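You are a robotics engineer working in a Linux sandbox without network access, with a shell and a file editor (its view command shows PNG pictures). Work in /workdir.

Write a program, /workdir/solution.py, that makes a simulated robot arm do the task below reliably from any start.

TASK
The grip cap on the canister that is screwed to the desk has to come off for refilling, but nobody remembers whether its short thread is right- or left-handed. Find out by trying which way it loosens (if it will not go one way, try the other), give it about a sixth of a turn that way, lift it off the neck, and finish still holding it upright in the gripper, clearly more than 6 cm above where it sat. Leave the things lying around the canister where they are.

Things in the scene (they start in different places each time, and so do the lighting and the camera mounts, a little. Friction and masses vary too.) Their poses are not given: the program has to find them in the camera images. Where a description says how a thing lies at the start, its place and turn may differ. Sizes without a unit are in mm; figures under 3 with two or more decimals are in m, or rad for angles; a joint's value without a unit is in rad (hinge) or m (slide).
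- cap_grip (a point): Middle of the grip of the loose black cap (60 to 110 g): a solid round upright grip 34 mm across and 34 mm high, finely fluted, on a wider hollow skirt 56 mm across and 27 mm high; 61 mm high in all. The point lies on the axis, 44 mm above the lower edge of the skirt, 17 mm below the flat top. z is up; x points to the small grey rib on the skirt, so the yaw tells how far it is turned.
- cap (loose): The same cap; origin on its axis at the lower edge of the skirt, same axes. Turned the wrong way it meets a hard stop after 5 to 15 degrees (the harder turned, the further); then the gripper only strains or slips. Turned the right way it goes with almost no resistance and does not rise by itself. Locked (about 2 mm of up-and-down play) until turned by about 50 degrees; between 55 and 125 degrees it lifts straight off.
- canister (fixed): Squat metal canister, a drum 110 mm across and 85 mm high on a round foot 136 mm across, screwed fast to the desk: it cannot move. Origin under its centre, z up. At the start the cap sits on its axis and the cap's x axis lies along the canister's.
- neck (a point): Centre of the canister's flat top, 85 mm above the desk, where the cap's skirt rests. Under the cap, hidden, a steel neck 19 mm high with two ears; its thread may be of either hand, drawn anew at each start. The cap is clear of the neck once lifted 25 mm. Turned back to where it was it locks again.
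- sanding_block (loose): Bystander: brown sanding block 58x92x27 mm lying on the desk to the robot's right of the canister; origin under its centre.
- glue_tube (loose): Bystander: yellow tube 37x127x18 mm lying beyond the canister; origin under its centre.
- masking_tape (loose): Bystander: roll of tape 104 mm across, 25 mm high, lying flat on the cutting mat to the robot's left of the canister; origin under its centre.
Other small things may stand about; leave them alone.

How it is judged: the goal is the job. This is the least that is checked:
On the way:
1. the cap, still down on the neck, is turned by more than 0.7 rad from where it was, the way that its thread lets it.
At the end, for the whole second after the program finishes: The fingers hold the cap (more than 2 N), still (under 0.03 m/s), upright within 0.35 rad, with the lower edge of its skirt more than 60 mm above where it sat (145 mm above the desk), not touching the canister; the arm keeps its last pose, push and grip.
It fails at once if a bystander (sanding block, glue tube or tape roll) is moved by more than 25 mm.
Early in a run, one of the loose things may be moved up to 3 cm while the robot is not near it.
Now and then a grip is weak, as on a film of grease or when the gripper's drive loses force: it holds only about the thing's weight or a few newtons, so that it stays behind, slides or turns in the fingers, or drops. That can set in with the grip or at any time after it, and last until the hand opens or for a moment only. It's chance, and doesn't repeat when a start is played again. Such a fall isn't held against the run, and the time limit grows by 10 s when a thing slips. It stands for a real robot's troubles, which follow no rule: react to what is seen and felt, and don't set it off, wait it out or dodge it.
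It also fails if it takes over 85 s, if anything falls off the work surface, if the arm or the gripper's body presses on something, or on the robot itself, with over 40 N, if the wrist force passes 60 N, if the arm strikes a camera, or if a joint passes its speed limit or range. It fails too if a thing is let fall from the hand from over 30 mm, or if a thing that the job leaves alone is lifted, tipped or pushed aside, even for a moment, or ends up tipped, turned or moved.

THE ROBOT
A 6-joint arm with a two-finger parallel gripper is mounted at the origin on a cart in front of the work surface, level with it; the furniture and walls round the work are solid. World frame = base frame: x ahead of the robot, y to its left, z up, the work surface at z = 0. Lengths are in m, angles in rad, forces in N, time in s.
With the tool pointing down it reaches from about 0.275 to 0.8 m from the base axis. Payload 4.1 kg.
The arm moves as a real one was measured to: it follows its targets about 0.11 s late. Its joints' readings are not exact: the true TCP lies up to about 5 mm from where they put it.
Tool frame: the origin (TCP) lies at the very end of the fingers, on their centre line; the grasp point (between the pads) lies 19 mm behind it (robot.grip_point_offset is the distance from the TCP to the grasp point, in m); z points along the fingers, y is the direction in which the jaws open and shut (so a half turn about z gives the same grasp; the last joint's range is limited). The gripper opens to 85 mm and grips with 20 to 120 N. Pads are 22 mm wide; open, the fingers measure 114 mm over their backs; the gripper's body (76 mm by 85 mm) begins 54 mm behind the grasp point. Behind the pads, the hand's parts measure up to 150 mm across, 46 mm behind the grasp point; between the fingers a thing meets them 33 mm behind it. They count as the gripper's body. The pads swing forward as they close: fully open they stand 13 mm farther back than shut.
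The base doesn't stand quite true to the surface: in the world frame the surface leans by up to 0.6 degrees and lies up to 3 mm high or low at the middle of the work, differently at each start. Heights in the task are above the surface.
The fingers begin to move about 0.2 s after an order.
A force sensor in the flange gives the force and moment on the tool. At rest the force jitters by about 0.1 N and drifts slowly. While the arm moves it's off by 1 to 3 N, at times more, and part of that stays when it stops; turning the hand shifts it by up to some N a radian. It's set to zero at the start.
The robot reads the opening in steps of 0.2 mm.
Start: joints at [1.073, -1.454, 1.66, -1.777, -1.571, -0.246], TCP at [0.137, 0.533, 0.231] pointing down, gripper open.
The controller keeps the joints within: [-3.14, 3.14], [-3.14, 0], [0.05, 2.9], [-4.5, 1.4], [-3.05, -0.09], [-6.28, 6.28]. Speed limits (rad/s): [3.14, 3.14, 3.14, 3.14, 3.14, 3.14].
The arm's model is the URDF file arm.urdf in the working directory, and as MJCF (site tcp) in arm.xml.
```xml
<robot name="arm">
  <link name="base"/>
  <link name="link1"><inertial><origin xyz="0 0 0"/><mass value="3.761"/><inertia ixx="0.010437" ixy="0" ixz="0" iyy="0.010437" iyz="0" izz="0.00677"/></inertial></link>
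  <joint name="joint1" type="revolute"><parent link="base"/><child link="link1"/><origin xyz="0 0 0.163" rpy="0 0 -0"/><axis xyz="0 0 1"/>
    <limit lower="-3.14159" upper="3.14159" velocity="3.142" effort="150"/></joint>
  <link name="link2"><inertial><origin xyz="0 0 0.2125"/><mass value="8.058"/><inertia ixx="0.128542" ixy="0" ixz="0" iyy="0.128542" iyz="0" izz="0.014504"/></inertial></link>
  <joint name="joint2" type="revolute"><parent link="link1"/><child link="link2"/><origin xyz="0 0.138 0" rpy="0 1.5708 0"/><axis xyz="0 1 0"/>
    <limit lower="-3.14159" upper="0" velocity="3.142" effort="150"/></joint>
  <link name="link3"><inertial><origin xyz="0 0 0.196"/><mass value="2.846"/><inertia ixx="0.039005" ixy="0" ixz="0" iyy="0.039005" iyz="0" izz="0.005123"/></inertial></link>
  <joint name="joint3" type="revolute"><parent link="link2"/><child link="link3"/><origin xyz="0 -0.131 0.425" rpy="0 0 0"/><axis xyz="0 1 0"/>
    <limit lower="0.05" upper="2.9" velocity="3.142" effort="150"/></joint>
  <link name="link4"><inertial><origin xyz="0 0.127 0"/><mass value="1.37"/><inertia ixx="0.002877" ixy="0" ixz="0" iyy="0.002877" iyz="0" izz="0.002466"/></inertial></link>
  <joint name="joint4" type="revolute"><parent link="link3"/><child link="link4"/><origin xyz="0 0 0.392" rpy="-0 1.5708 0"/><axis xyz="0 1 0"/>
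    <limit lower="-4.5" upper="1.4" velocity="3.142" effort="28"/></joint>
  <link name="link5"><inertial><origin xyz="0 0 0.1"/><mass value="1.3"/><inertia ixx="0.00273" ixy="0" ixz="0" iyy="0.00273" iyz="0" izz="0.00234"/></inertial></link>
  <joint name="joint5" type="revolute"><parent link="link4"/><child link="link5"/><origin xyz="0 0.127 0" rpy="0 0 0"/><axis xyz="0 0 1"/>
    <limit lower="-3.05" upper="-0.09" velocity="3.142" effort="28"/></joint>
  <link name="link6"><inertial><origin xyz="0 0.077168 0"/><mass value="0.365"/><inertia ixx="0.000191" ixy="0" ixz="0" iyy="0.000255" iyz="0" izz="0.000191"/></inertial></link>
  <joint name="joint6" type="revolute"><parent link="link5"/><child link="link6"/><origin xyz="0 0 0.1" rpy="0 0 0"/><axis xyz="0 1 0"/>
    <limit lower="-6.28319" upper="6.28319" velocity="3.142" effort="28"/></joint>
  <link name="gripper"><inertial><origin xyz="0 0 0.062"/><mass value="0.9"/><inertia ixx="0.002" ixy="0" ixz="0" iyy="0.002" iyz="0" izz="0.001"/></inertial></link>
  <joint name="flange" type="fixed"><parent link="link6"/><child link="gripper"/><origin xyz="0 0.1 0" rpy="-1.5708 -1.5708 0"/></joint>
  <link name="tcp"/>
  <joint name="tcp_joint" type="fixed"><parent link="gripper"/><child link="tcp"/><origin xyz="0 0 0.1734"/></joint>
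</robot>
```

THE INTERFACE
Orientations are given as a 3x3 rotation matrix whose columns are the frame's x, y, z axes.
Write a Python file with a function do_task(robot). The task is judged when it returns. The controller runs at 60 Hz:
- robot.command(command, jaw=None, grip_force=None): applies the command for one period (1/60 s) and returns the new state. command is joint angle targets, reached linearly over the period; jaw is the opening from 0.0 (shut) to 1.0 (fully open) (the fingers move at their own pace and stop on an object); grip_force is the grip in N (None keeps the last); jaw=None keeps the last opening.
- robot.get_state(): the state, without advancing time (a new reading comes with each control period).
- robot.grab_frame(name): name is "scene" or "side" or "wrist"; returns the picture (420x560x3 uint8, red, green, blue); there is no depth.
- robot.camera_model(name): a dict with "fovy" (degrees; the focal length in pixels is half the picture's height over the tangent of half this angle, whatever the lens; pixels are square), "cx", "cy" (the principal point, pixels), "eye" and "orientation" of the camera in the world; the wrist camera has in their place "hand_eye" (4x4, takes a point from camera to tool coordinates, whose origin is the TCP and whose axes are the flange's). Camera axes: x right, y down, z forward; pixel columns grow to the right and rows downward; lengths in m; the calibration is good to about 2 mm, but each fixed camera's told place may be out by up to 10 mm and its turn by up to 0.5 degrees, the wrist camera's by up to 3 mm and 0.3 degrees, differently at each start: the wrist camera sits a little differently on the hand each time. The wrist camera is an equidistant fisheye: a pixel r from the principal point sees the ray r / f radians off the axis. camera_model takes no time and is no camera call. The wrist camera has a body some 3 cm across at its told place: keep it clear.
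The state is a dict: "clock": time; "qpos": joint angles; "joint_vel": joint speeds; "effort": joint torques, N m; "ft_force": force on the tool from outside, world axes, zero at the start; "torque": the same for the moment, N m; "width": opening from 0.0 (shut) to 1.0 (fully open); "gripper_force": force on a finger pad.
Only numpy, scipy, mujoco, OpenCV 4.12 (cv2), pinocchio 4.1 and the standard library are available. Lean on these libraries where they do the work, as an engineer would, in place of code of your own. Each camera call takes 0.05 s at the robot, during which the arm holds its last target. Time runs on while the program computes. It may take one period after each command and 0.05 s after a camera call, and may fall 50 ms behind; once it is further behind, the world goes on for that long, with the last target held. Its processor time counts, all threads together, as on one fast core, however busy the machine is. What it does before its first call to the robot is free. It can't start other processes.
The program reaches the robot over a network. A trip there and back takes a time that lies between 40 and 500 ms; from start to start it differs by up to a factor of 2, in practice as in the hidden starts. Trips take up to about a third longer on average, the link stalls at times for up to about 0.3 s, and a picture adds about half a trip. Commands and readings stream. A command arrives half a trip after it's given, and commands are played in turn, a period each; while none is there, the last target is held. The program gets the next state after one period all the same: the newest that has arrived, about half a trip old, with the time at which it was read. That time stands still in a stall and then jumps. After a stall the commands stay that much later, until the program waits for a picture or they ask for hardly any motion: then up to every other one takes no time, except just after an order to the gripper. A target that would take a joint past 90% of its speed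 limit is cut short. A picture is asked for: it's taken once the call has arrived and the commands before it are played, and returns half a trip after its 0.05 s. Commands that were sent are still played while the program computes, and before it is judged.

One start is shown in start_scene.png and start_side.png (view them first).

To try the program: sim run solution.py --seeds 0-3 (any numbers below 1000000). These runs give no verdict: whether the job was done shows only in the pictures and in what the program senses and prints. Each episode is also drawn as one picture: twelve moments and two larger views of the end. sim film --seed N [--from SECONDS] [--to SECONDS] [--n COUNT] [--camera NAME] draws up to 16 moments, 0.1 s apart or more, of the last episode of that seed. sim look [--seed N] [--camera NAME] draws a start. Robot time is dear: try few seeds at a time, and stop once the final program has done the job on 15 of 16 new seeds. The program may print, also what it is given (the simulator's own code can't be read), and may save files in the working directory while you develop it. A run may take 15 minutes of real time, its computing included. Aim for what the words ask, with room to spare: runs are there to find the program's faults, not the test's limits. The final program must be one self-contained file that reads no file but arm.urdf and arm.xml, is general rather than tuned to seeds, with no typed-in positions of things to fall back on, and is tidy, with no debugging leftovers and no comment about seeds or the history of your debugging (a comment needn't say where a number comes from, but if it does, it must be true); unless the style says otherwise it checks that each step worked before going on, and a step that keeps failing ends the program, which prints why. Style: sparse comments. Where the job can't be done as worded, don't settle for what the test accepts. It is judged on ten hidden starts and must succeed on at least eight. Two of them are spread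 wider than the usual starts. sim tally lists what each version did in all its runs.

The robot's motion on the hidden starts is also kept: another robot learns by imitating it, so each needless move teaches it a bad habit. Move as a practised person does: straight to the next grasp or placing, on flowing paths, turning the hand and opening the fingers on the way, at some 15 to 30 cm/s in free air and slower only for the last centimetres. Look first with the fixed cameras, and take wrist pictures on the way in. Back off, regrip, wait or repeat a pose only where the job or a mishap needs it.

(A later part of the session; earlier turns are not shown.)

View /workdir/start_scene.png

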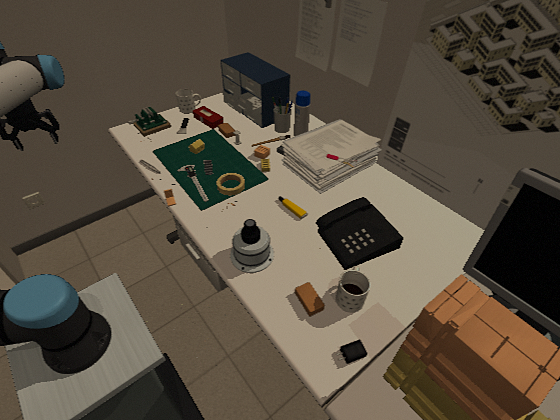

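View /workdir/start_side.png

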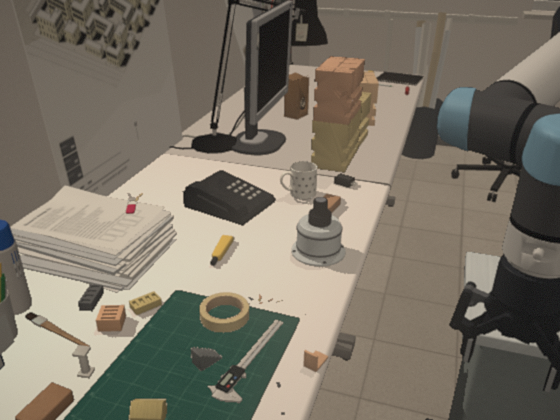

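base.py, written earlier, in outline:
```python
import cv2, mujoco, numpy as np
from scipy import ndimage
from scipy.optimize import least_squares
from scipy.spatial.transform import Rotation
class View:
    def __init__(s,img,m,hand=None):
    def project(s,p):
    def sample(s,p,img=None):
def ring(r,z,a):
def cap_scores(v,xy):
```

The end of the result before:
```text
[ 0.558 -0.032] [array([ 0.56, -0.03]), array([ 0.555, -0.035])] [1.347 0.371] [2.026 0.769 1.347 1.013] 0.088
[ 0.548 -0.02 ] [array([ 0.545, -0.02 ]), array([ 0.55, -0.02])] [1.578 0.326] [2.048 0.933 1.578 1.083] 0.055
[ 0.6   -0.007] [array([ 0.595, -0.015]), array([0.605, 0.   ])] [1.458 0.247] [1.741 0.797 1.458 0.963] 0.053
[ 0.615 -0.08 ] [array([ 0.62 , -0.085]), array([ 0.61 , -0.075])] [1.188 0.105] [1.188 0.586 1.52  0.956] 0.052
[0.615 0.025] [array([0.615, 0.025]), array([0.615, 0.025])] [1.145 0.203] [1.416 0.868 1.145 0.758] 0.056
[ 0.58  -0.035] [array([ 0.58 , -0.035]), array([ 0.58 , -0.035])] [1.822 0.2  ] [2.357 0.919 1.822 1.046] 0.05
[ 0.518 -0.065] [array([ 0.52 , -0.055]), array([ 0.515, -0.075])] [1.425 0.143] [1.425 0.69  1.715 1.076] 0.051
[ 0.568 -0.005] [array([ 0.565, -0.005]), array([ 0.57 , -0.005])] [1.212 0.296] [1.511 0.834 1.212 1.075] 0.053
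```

```bash
cd /workdir; cat >> base.py <<'E'
class Arm:
    def __init__(s,robot):
        s.robot=robot; s.m=mujoco.MjModel.from_xml_path('arm.xml'); s.d=mujoco.MjData(s.m)
        s.state=robot.get_state(); s.q=np.array(s.state['qpos']); s.log=[]; s.jaw=1.; s.force=20.
    def fk(s,q):
        s.d.qpos[:]=q; mujoco.mj_kinematics(s.m,s.d); T=np.eye(4); T[:3,:3]=s.d.site_xmat[0].reshape(3,3); T[:3,3]=s.d.site_xpos[0]; return T
    def ik(s,p,R,q):
        q=q.copy(); J=np.zeros((6,6))
        for _ in range(20):
            T=s.fk(q); e=np.r_[p-T[:3,3],Rotation.from_matrix(R@T[:3,:3].T).as_rotvec()]
            if np.abs(e).max()<1e-6: break
            mujoco.mj_comPos(s.m,s.d); mujoco.mj_jacSite(s.m,s.d,J[:3],J[3:],0); q+=np.linalg.solve(J,e)
        return q
    def step(s,p,yaw):
        s.p,s.yaw=p,yaw
        s.q=s.ik(p,down(yaw),s.q); s.state=s.robot.command(s.q,s.jaw,s.force); s.log.append((s.q,p,yaw,s.jaw,s.state))
    def move(s,p,yaw,T):
        p0,y0=s.p,s.yaw; n=int(T/DT)
        for i in range(1,n+1):
            t=i/n; u=t**3*(10-15*t+6*t*t); s.step(p0+u*(p-p0),y0+u*(yaw-y0))
    def hold(s,T): s.move(s.p,s.yaw,T)
def down(y):
    c,s=np.cos(y),np.sin(y); return np.array([[c,s,0],[s,-c,0],[0,0,-1.]])
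E
cat base.py > e1.py; cat >> e1.py <<'E'
def do_task(robot):
    import pickle
    a=Arm(robot); T=a.fk(a.q); a.p=T[:3,3]; a.yaw=np.arctan2(T[1,0],T[0,0]); print(a.yaw)
    xy=coarse([View(robot.grab_frame(n),robot.camera_model(n)) for n in('scene','side')])[0]
    out=[]
    for h,t in((.10,3),(.05,.8),(.015,.8)):
        a.move(np.r_[xy,NECK_Z+CAP_H+h],0.3,t)
        img=robot.grab_frame('wrist'); st=robot.get_state()
        out.append((img,robot.camera_model('wrist'),a.fk(st['qpos']),a.fk(a.q)))
        print(h,(out[-1][2]-out[-1][3])[:3,3]*1e3,st['ft_force'],st['torque'])
    pickle.dump((xy,out,a.log),open(f'data/w_{xy[0]:.3f}_{xy[1]:.3f}.pkl','wb'))
E
sim run e1.py --seeds 0-3; cat > view2.py <<'E'
import pickle,glob,cv2,numpy as np
D=[pickle.load(open(f,'rb')) for f in sorted(glob.glob('data/w_*'))]
cv2.imwrite('v.png',np.vstack([np.hstack([o[0] for o in d[1]]) for d in D])[...,::-1])
E
python3 view2.py
```

View /workdir/v.png

```text
seed 0: ran (8.85 s, 0.07 s of it while the program computed)
  peaks (forces smoothed over 0.04 s; joint_speed as a share of its limit): {'wrist_N': 0.63, 'joint_speed': 0.35}
  printed:
    1.319031673300034
    0.1 [-0.00781459 -0.00506421  0.00040915] [ 5.94287891 -5.39995187 -0.35781225] [-0.18315984 -0.21774591 -0.05705794]
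    0.05 [-0.0108724  -0.02290138  0.01091762] [ 6.58229124 -4.78835477 -0.28873783] [-0.180042   -0.23058413 -0.05853844]
    0.015 [-0.02020402 -0.01179776  0.01264445] [ 7.08212158 -5.09428348  0.02200191] [-0.17650202 -0.23334414 -0.05609603]
seed 1: ran (8.32 s, 0.08 s of it while the program computed)
  peaks (forces smoothed over 0.04 s; joint_speed as a share of its limit): {'wrist_N': 0.57, 'joint_speed': 0.33}
  printed:
    1.3189956732359465
    0.1 [-0.01361564  0.00591591 -0.00375225] [-5.58498909 -0.19970237 -0.31096194] [-0.00588018  0.02842442 -0.00716516]
    0.05 [-0.01535897  0.00645621  0.0169623 ] [-5.64289005 -0.66647356  0.33815816] [-0.01126798  0.01315726 -0.01580316]
    0.015 [-0.00336988  0.00268178  0.02908917] [-5.66262079 -0.7117228   0.39555158] [-0.00471393  0.02202811 -0.00849367]
seed 2: ran (8.39 s, 0.08 s of it while the program computed)
  peaks (forces smoothed over 0.04 s; joint_speed as a share of its limit): {'wrist_N': 0.58, 'joint_speed': 0.31}
  printed:
    1.3190076733989167
    0.1 [-0.01553385 -0.00463993 -0.00133382] [-1.51498353 -1.21962696  0.49838599] [ 0.00644018 -0.01379101 -0.03256369]
    0.05 [-0.00610972  0.02777433  0.02118189] [-2.04585698 -1.32406176  0.3448522 ] [ 0.00363567 -0.02259461 -0.03176837]
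    0.015 [-0.01240965 -0.00249138  0.02354926] [-1.1822766  -0.94144643  0.27553443] [ 0.00739215 -0.01648321 -0.02885267]
seed 3: ran (8.23 s, 0.07 s of it while the program computed)
  peaks (forces smoothed over 0.04 s; joint_speed as a share of its limit): {'wrist_N': 0.56, 'joint_speed': 0.32}
  printed:
    1.3190076730805926
    0.1 [-0.01376437  0.01792522 -0.02321205] [-0.08283848 -1.17312684 -0.07153102] [-0.02353569  0.00025501 -0.01172389]
    0.05 [-0.01822837  0.01619876  0.05438618] [ 0.76517875 -1.56019824 -0.1461536 ] [-0.02415027 -0.01305992 -0.01923637]
    0.015 [-0.01160793  0.01729675  0.02552501] [ 0.34216642 -2.01440403  0.24643631] [-0.0252829  -0.01142082 -0.00830196]
seed 0 drawn, picture: /workdir/pics/film_12_0.png
seed 1 drawn, picture: /workdir/pics/film_12_1.png
seed 2 drawn, picture: /workdir/pics/film_12_2.png
seed 3 drawn, picture: /workdir/pics/film_12_3.png
4 run
```

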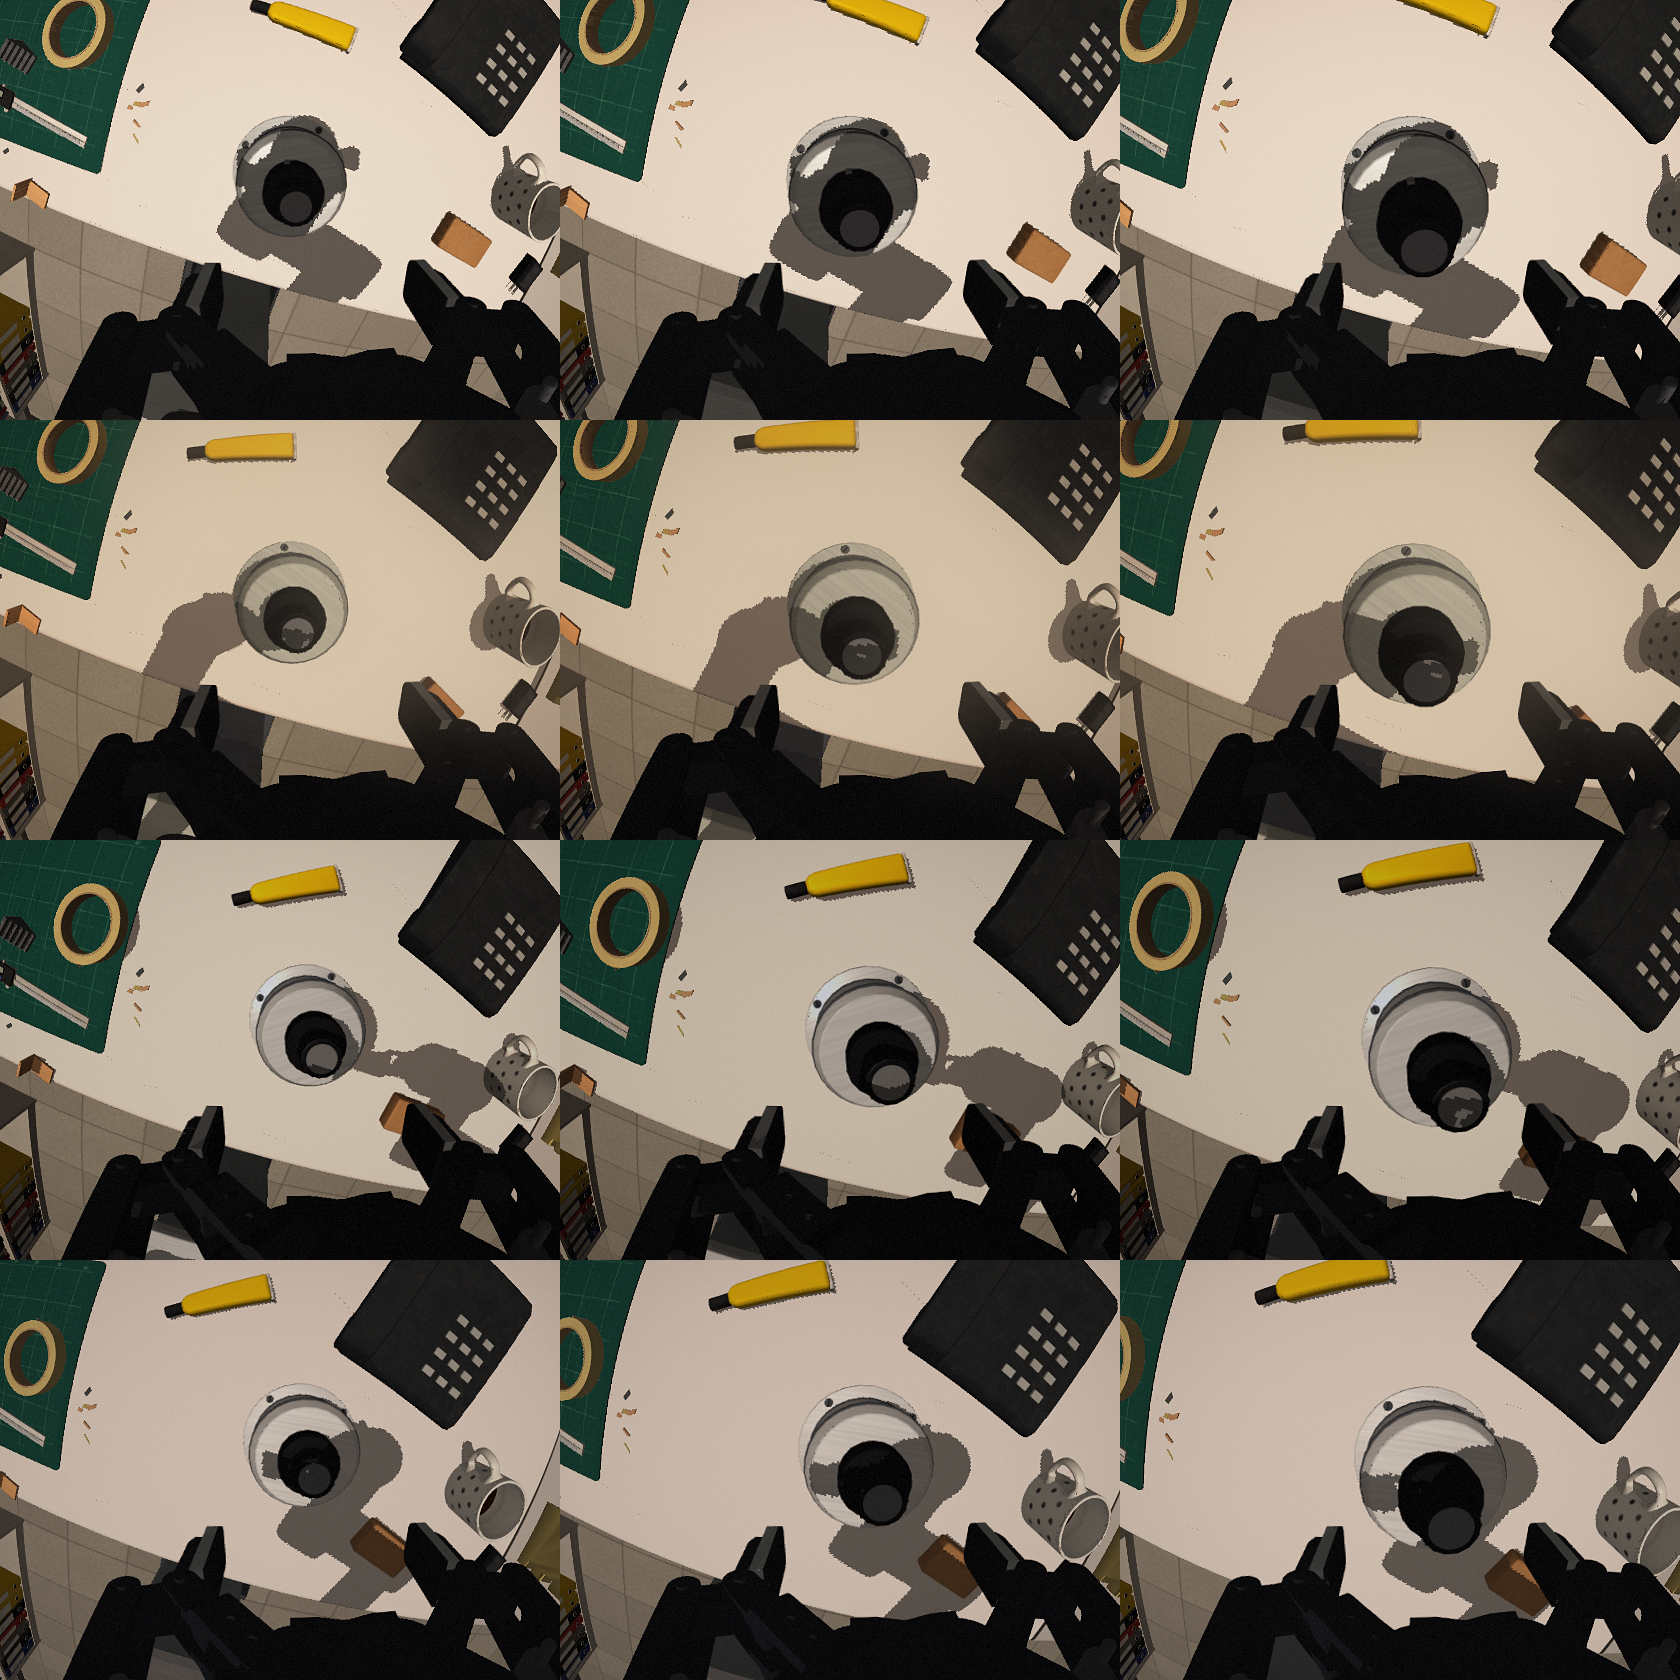

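```bash
cd /workdir; cat > view3.py <<'E'
from base import *
import pickle,glob
D=[pickle.load(open(f,'rb')) for f in sorted(glob.glob('data/w_*'))]
rows=[]
for d in D:
    t=[]
    for o in d[1]:
        v=View(o[0],o[1],o[2]); u,w=v.project(np.r_[d[0],.11]).astype(int)
        c=(255*(o[0][w-70:w+70,u-70:u+70]/255)**.5).astype(np.uint8)
        t.append(cv2.resize(c,None,fx=3,fy=3,interpolation=cv2.INTER_CUBIC))
    rows.append(np.hstack(t))
cv2.imwrite('v.png',np.vstack(rows)[...,::-1])
E
python3 view3.py
```

View /workdir/v.png

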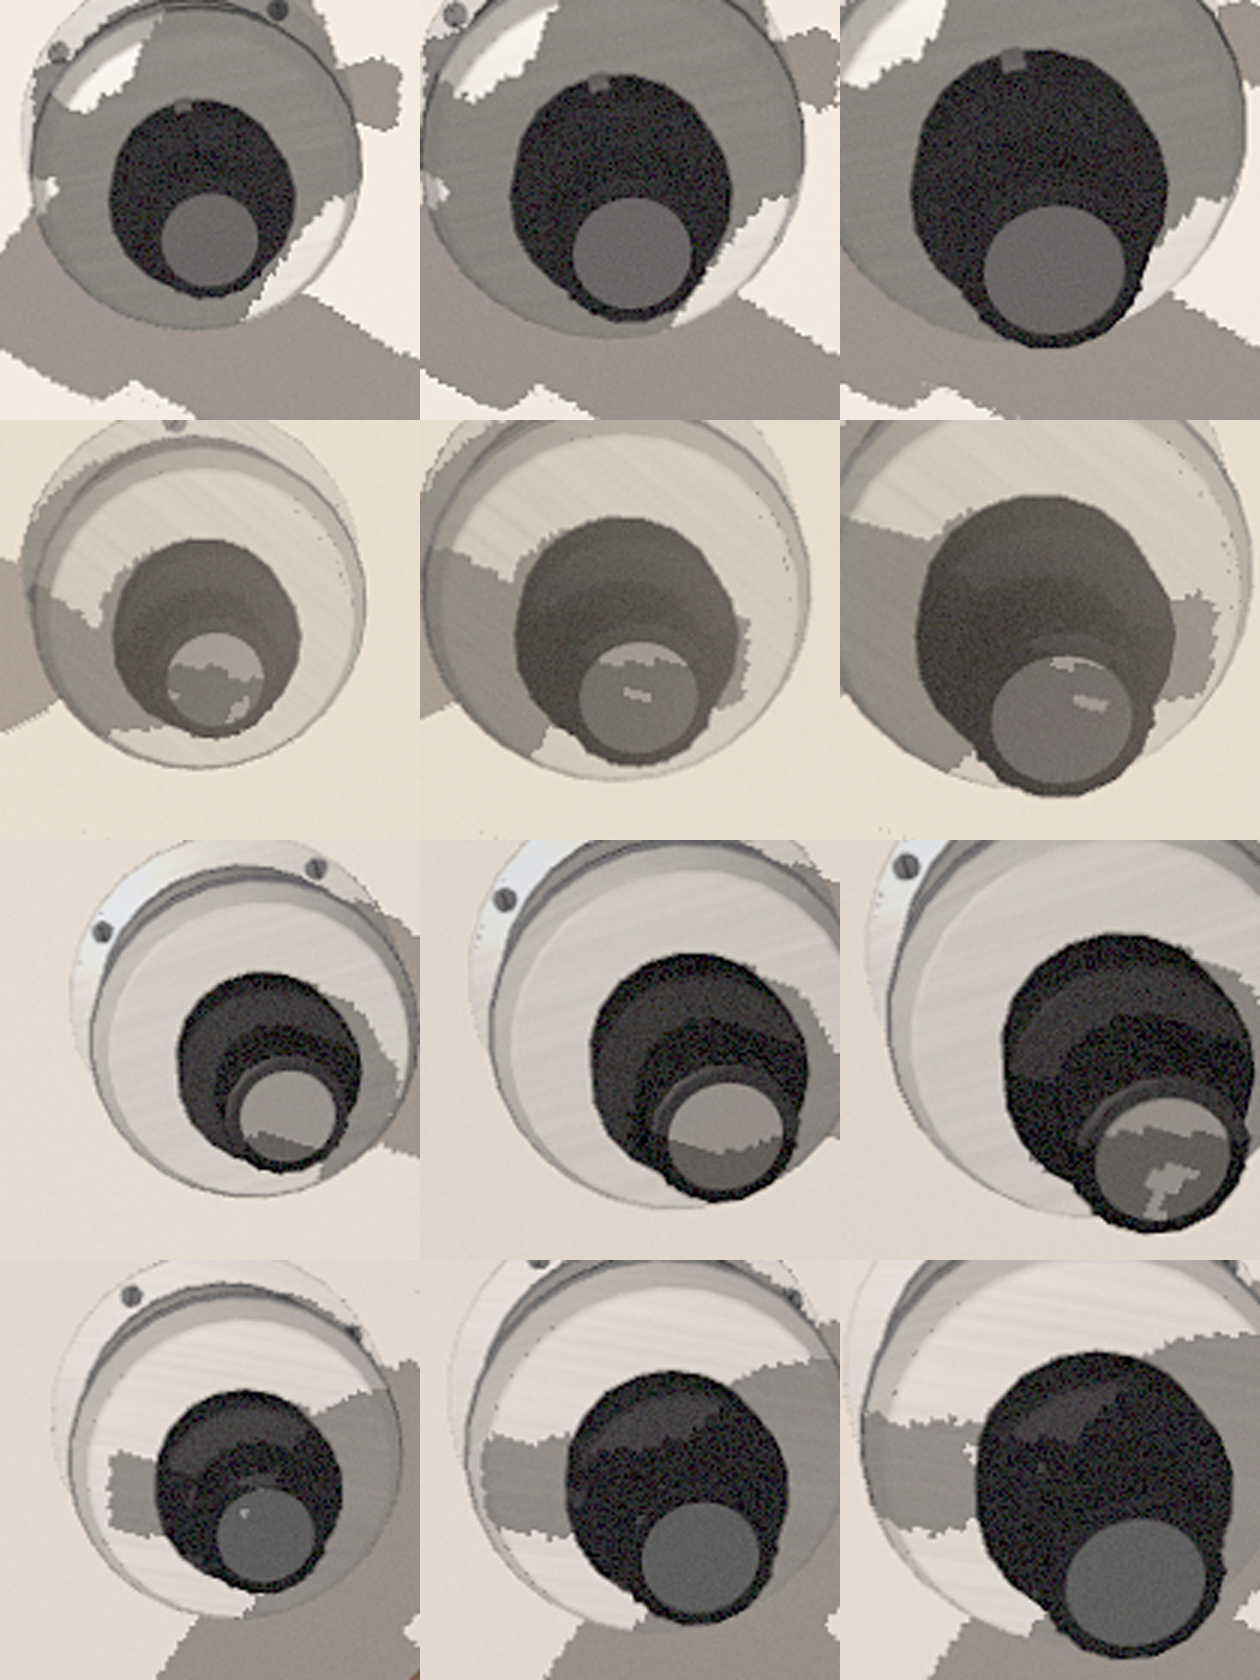

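```bash
cd /workdir; cat >> base.py <<'E'
DISC_R=.014
def outline(v,base):
    """rows r,z,angle,polarity"""
    a=np.linspace(0,2*np.pi,60,endpoint=False); rows=[]
    for r,z in((SKIRT_R,0),(SKIRT_R,SKIRT_H-.002),(GRIP_R,CAP_H-.002)):
        p=base+ring(r+.0008,z,a); d=p-v.eye; free=np.ones(len(a),bool)
        for r2,zs in((SKIRT_R,np.linspace(0,SKIRT_H-.002,8)),(GRIP_R,np.linspace(SKIRT_H,CAP_H-.002,8))):
            h=v.eye+d[:,None]*((base[2]+zs-v.eye[2])/d[:,2:])[...,None]
            free&=np.linalg.norm(h[...,:2]-base[:2],axis=-1).min(1)>r2
        rows+=[(r,z,t,1) for t in a[free]]
    rows+=[(DISC_R,CAP_H,t,-1) for t in a]
    return np.array(rows)
def edges(v,base,reach):
    r,z,a,pol=outline(v,base).T
    n=np.c_[np.cos(a),np.sin(a),0*a]; m=n*r[:,None]+z[:,None]*UP
    s=np.linspace(-reach,reach,41)
    g=v.sample(base+m[:,None]+s[:,None]*n[:,None],ndimage.gaussian_filter(np.log(v.grey+12),.8))
    g=np.gradient(g,s,axis=1)*pol[:,None]; k=g.argmax(1)
    uv=v.project(base+m+s[k,None]*n); nn=v.project(base+m+(s[k,None]+.001)*n)-uv; nn/=np.linalg.norm(nn,axis=1)[:,None]
    return m,n,uv,nn,g.max(1),pol
def fine(v,xy,z=NECK_Z):
    o=np.arange(-.035,.0351,.0015); G=xy+np.stack(np.meshgrid(o,o),-1).reshape(-1,2)
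    sc=cap_scores(v,G); b=np.r_[G[sc.argmax()],z]
    for reach in(.008,.004,.002):
        m,n,uv,nn,g,pol=edges(v,b,reach)
        f=lambda x:((v.project(x+m)-uv)*nn).sum(1)
        b=least_squares(f,b,loss='cauchy',f_scale=.7,x_scale=1e-3).x
    return b,f(b),m,uv,g,sc.max(),G[sc.argmax()]
E
cat > t2.py <<'E'
from base import *
import pickle,glob
np.set_printoptions(precision=2,suppress=True,linewidth=150)
D=[pickle.load(open(f,'rb')) for f in sorted(glob.glob('data/w_*'))]
rows=[]
for d in D:
    t=[]
    for o in d[1]:
        v=View(o[0],o[1],o[2]); b,res,m,uv,g,sc,c=fine(v,d[0])
        print(b*1e3,(c-b[:2])*1e3,round(sc,2),np.array([np.median(res[m[:,2]==z]) for z in np.unique(m[:,2])]),np.mean(abs(res)<1).round(2),np.percentile(g,[10,50]))
    o=d[1][1]; v=View(o[0],o[1],np.eye(4)); im=cv2.resize((255*(o[0]/255)**.6).astype(np.uint8),None,fx=5,fy=5,interpolation=cv2.INTER_CUBIC)
    for x in(-.011,.011):
        for y in(-.0425,.0425):
            for z in(-.013,-.05):
                u=(v.project(np.array([x,y,z]))+.5)*5; cv2.circle(im,tuple(u.astype(int)),3,(255,0,0),-1)
    rows.append(im[1250:1650,850:2400])
cv2.imwrite('v.png',np.vstack(rows)[...,::-1])
E
python3 t2.py
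```

View /workdir/v.png

```text
[547.63 -17.63  78.68] [-2.13 -1.37] 1.34 [-0.29 -0.04 -0.63  1.54] 0.66 [490.38 597.07]
[547.65 -17.3   78.71] [-2.15 -1.7 ] 1.35 [-0.16  0.1  -0.77  1.7 ] 0.66 [633.5  739.21]
[547.86 -17.4   80.14] [-2.36 -3.1 ] 1.39 [-0.18  0.23 -0.9   2.08] 0.59 [689.77 850.48]
[552.67 -32.82  81.14] [-0.17 -0.18] 0.84 [-0.39 -0.17 -0.29  1.52] 0.63 [237.9  438.41]
[552.65 -32.61  80.61] [-0.15 -0.39] 0.93 [-0.25 -0.18 -0.27  1.43] 0.58 [270.64 554.26]
[553.17 -32.78  83.13] [0.83 1.28] 0.86 [-0.22 -0.02 -0.23  2.03] 0.55 [345.79 660.77]
[596.59 -28.35  79.22] [-0.09  0.85] 2.1 [-0.18  0.09 -0.59  1.21] 0.72 [627.33 801.79]
[596.41 -27.78  79.01] [0.09 0.28] 2.06 [-0.15  0.21 -0.68  1.63] 0.66 [622.42 927.32]
[596.71 -27.65  81.38] [-0.21  0.15] 2.16 [-0.11  0.07 -0.51  1.99] 0.61 [ 741.32 1106.15]
[610.77 -93.91  83.52] [-0.77 -0.09] 1.53 [-0.24  0.04 -0.43  1.3 ] 0.71 [477.74 685.99]
[610.92 -93.69  83.42] [ 0.58 -0.31] 1.65 [-0.15 -0.07 -0.8   1.63] 0.63 [597.65 826.93]
[611.15 -93.95  85.28] [-2.65 -0.05] 1.67 [-0.21  0.1  -0.7   1.78] 0.58 [652.92 954.39]
```

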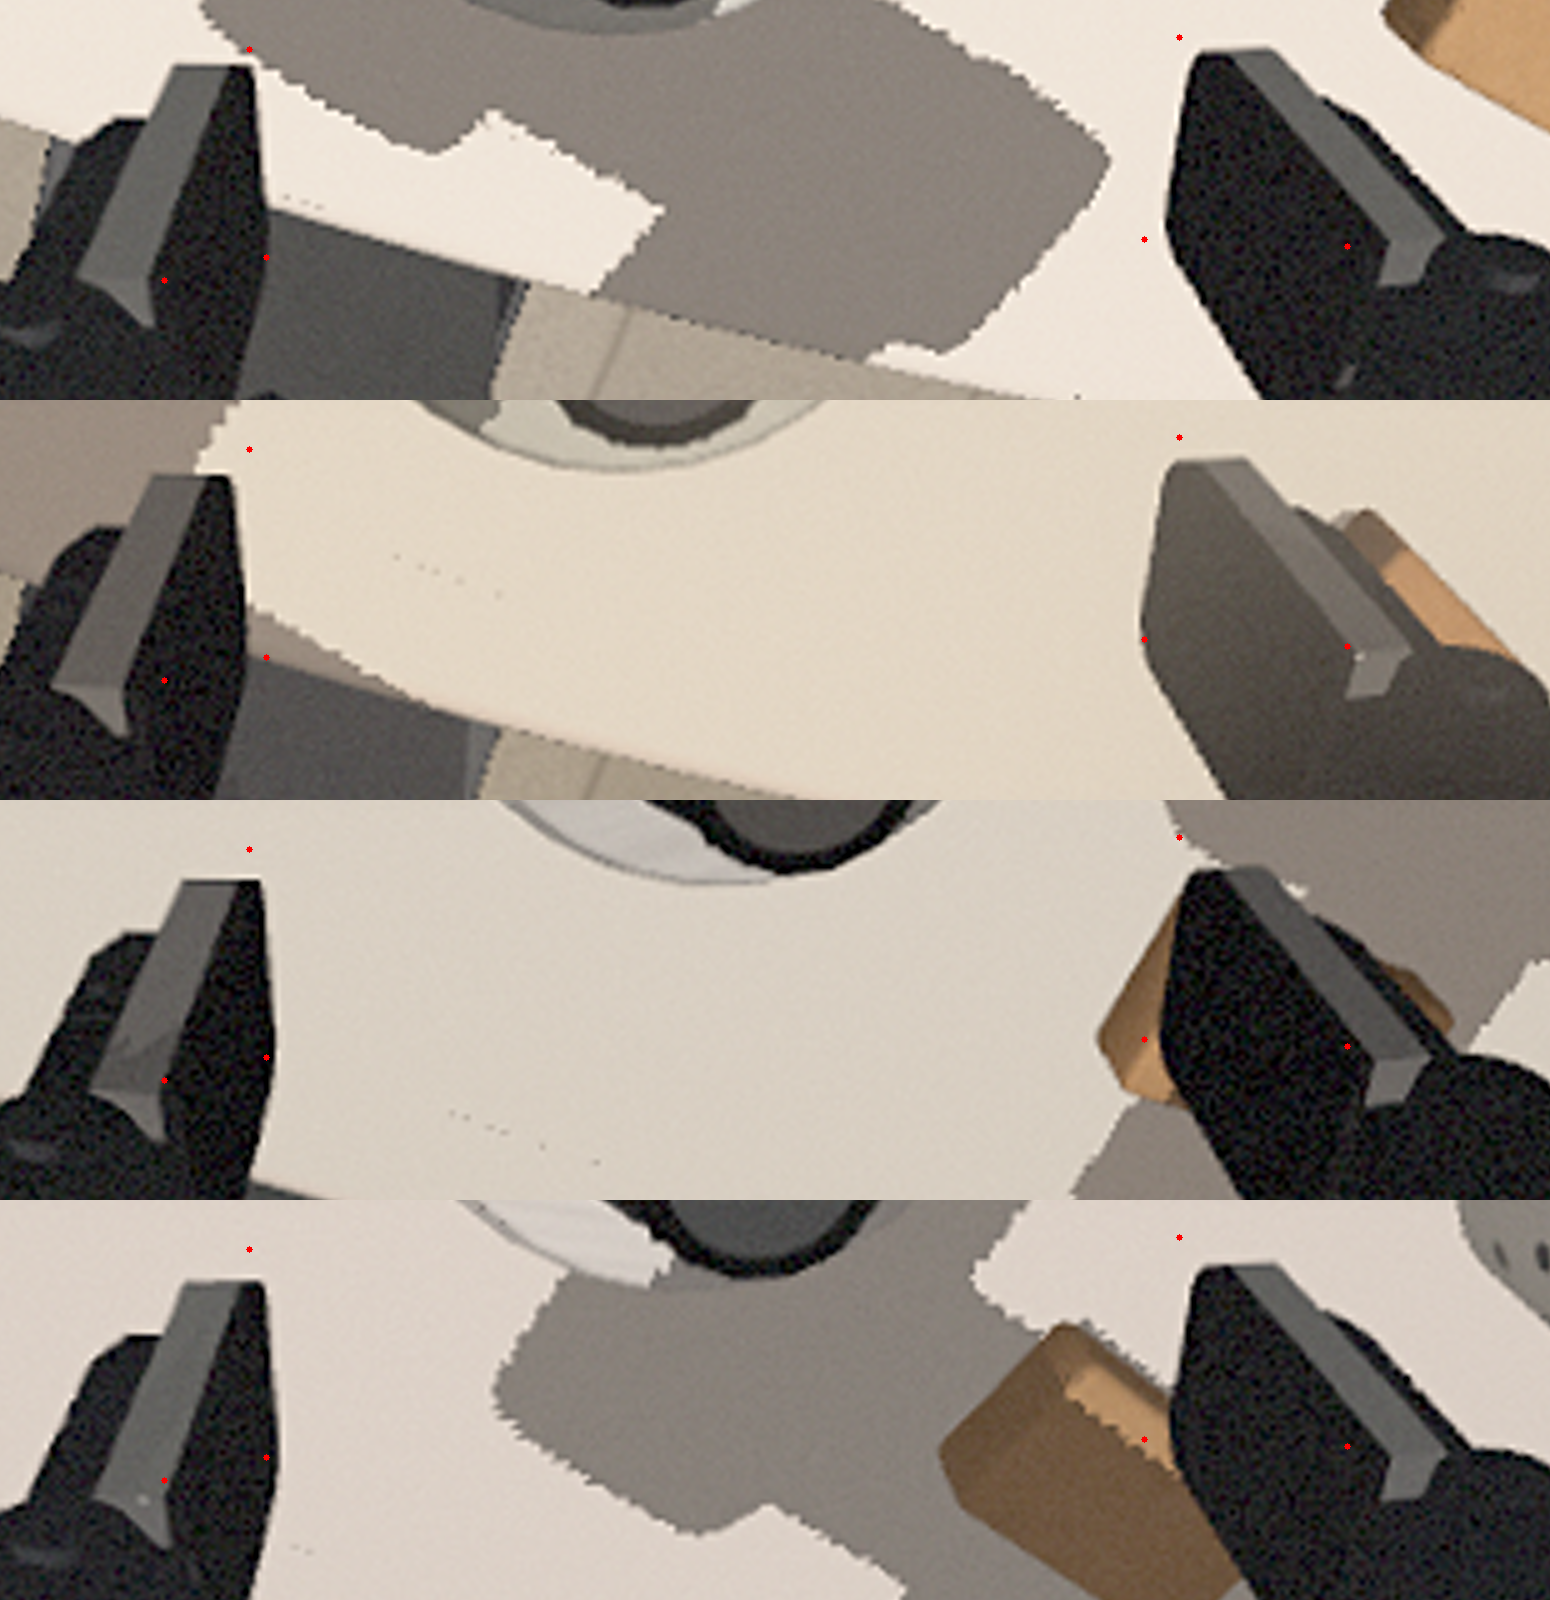

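```bash
cd /workdir; sed -i 's/^DISC_R=.014/DISC_R=.013/; s/(GRIP_R,CAP_H-.002)):/(GRIP_R+.0003,CAP_H-.002)):/' base.py; python3 t2.py; cat base.py > e2.py; cat >> e2.py <<'E'
def do_task(robot):
    import pickle
    a=Arm(robot); T=a.fk(a.q); a.p=T[:3,3]; a.yaw=np.arctan2(T[1,0],T[0,0])
    xy=coarse([View(robot.grab_frame(n),robot.camera_model(n)) for n in('scene','side')])[0]
    a.move(np.r_[xy,NECK_Z+CAP_H+.04],0.,3)
    img=robot.grab_frame('wrist'); st=robot.get_state(); o=(img,robot.camera_model('wrist'),a.fk(st['qpos']))
    b=fine(View(*o),xy)[0]; print(b)
    a.log=[]
    try:
        a.move(b+UP*.033,0,1); a.hold(.4); a.jaw=0; a.hold(1.5)
        a.move(a.p,.45,1.2); a.hold(.6); pics=[robot.grab_frame('wrist')]
        a.move(a.p,-.45,1.8); a.hold(.6);pics.append(robot.grab_frame('wrist'))
        a.move(a.p,0,1); a.hold(.3)
        for d in([.001,0,0],[0,.001,0],[0,0,.004]):
            a.move(a.p+d,0,.5); a.hold(.5); a.move(a.p-d,0,.5); a.hold(.3)
    finally: pickle.dump((xy,o,a.log,b),open(f'data/c_{xy[0]:.3f}_{xy[1]:.3f}.pkl','wb'))
E
sim run e2.py --seeds 0-3; cat > plot.py <<'E'
import pickle,glob,sys,cv2,numpy as np
def panel(t,Y,name,W=800,H=170):
    im=np.full((H,W,3),255,np.uint8); Y=np.array(Y); lo,hi=Y.min(),Y.max()+1e-6
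    X=lambda t_:45+(t_-t[0])/(t[-1]-t[0])*(W-50); Z=lambda y:H-8-(y-lo)/(hi-lo)*(H-16)
    for s in range(int(t[0])+1,int(t[-1])+1): cv2.line(im,(int(X(s)),0),(int(X(s)),H),(225,)*3); cv2.putText(im,str(s),(int(X(s)),H-2),0,.3,(0,0,0))
    cv2.line(im,(0,int(Z(0))),(W,int(Z(0))),(200,)*3)
    for y,c in zip(Y,[(0,0,255),(0,160,0),(255,0,0),(0,0,0)]): cv2.polylines(im,[np.c_[X(t),Z(y)].astype(np.int32)],False,c)
    cv2.putText(im,f'{hi:.2f} {name}',(0,12),0,.4,(0,0,0)); cv2.putText(im,f'{lo:.2f}',(0,H-4),0,.4,(0,0,0)); return im
def plot(L):
    S=[l[4] for l in L]; t=np.array([s['clock'] for s in S]); g=lambda k:np.array([s[k] for s in S])
    return np.vstack([panel(t,g('ft_force').T,'F'),panel(t,[g('torque')[:,2],-(g('qpos')[:,5]-g('qpos')[0,5]),[l[2]-L[0][2] for l in L]],'Mz,yaw,cmd'),panel(t,[g('width')*85,g('gripper_force'),[(l[1][2]-.11)*1e3 for l in L]],'w,gf,z')])
if __name__=='__main__':
    P=[plot(pickle.load(open(f,'rb'))[2]) for f in sorted(glob.glob(sys.argv[1]))]
    if len(P)%2:P.append(P[0]*0)
    cv2.imwrite('v.png',np.vstack([np.hstack(P[i:i+2]) for i in range(0,len(P),2)]))
E
python3 plot.py 'data/c_*'
```

View /workdir/v.png

```text
[547.53 -17.67  79.72] [-2.03 -1.33] 1.34 [-0.39  0.22  0.23  0.26] 0.96 [488.69 599.84]
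[547.47 -17.37  79.42] [-1.97 -1.63] 1.35 [-0.44  0.19  0.13  0.33] 0.96 [629.28 739.04]
[547.63 -17.55  80.64] [-2.13 -2.95] 1.39 [-0.6   0.4   0.26  0.29] 0.94 [681.13 858.78]
[553.01 -32.93  81.59] [-0.51 -0.07] 0.84 [-0.2  -0.11 -0.    0.25] 0.97 [242.13 441.73]
[552.79 -32.83  80.71] [-0.29 -0.17] 0.93 [-0.14 -0.28  0.2   0.15] 0.96 [265.42 538.11]
[553.05 -32.92  82.64] [0.95 1.42] 0.86 [-0.29 -0.01  0.    0.17] 0.97 [345.04 650.72]
[596.84 -28.19  80.88] [-0.34  0.69] 2.1 [-0.18  0.29  0.08  0.15] 0.98 [627.96 803.19]
[596.44 -27.81  79.96] [0.06 0.31] 2.06 [-0.3   0.22  0.43  0.23] 0.94 [628.87 939.78]
[596.6  -27.77  81.51] [-0.1   0.27] 2.16 [-0.41  0.18  0.22  0.3 ] 0.94 [ 754.27 1112.93]
[611.05 -94.03  84.37] [-1.05  0.03] 1.53 [-0.26  0.12  0.26  0.06] 0.96 [489.09 689.22]
[611.06 -93.85  84.49] [ 0.44 -0.15] 1.65 [-0.38  0.12  0.14  0.21] 0.95 [594.88 828.13]
[611.24 -94.13  85.7 ] [-2.74  0.13] 1.67 [-0.28  0.12  0.35  0.07] 0.93 [656.8  953.54]
seed 0: ran (21.24 s, 0.08 s of it while the program computed)
  peaks (forces smoothed over 0.04 s; joint_speed as a share of its limit): {'wrist_N': 19.82, 'joint_speed': 0.35}
  printed:
    [ 0.61067036 -0.09369238  0.08596244]
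seed 1: ran (20.65 s, 0.08 s of it while the program computed)
  peaks (forces smoothed over 0.04 s; joint_speed as a share of its limit): {'wrist_N': 3.79, 'joint_speed': 0.33}
  printed:
    [ 0.55342687 -0.03244153  0.08299369]
seed 2: ran (20.73 s, 0.08 s of it while the program computed)
  peaks (forces smoothed over 0.04 s; joint_speed as a share of its limit): {'wrist_N': 15.47, 'joint_speed': 0.31}
  printed:
    [ 0.59610427 -0.02732381  0.08191368]
seed 3: ran (20.57 s, 0.06 s of it while the program computed)
  peaks (forces smoothed over 0.04 s; joint_speed as a share of its limit): {'wrist_N': 28.31, 'joint_speed': 0.32}
  printed:
    [ 0.54744493 -0.01774856  0.08116291]
seed 0 drawn, picture: /workdir/pics/film_16_0.png
seed 1 drawn, picture: /workdir/pics/film_16_1.png
seed 2 drawn, picture: /workdir/pics/film_16_2.png
seed 3 drawn, picture: /workdir/pics/film_16_3.png
4 run
```

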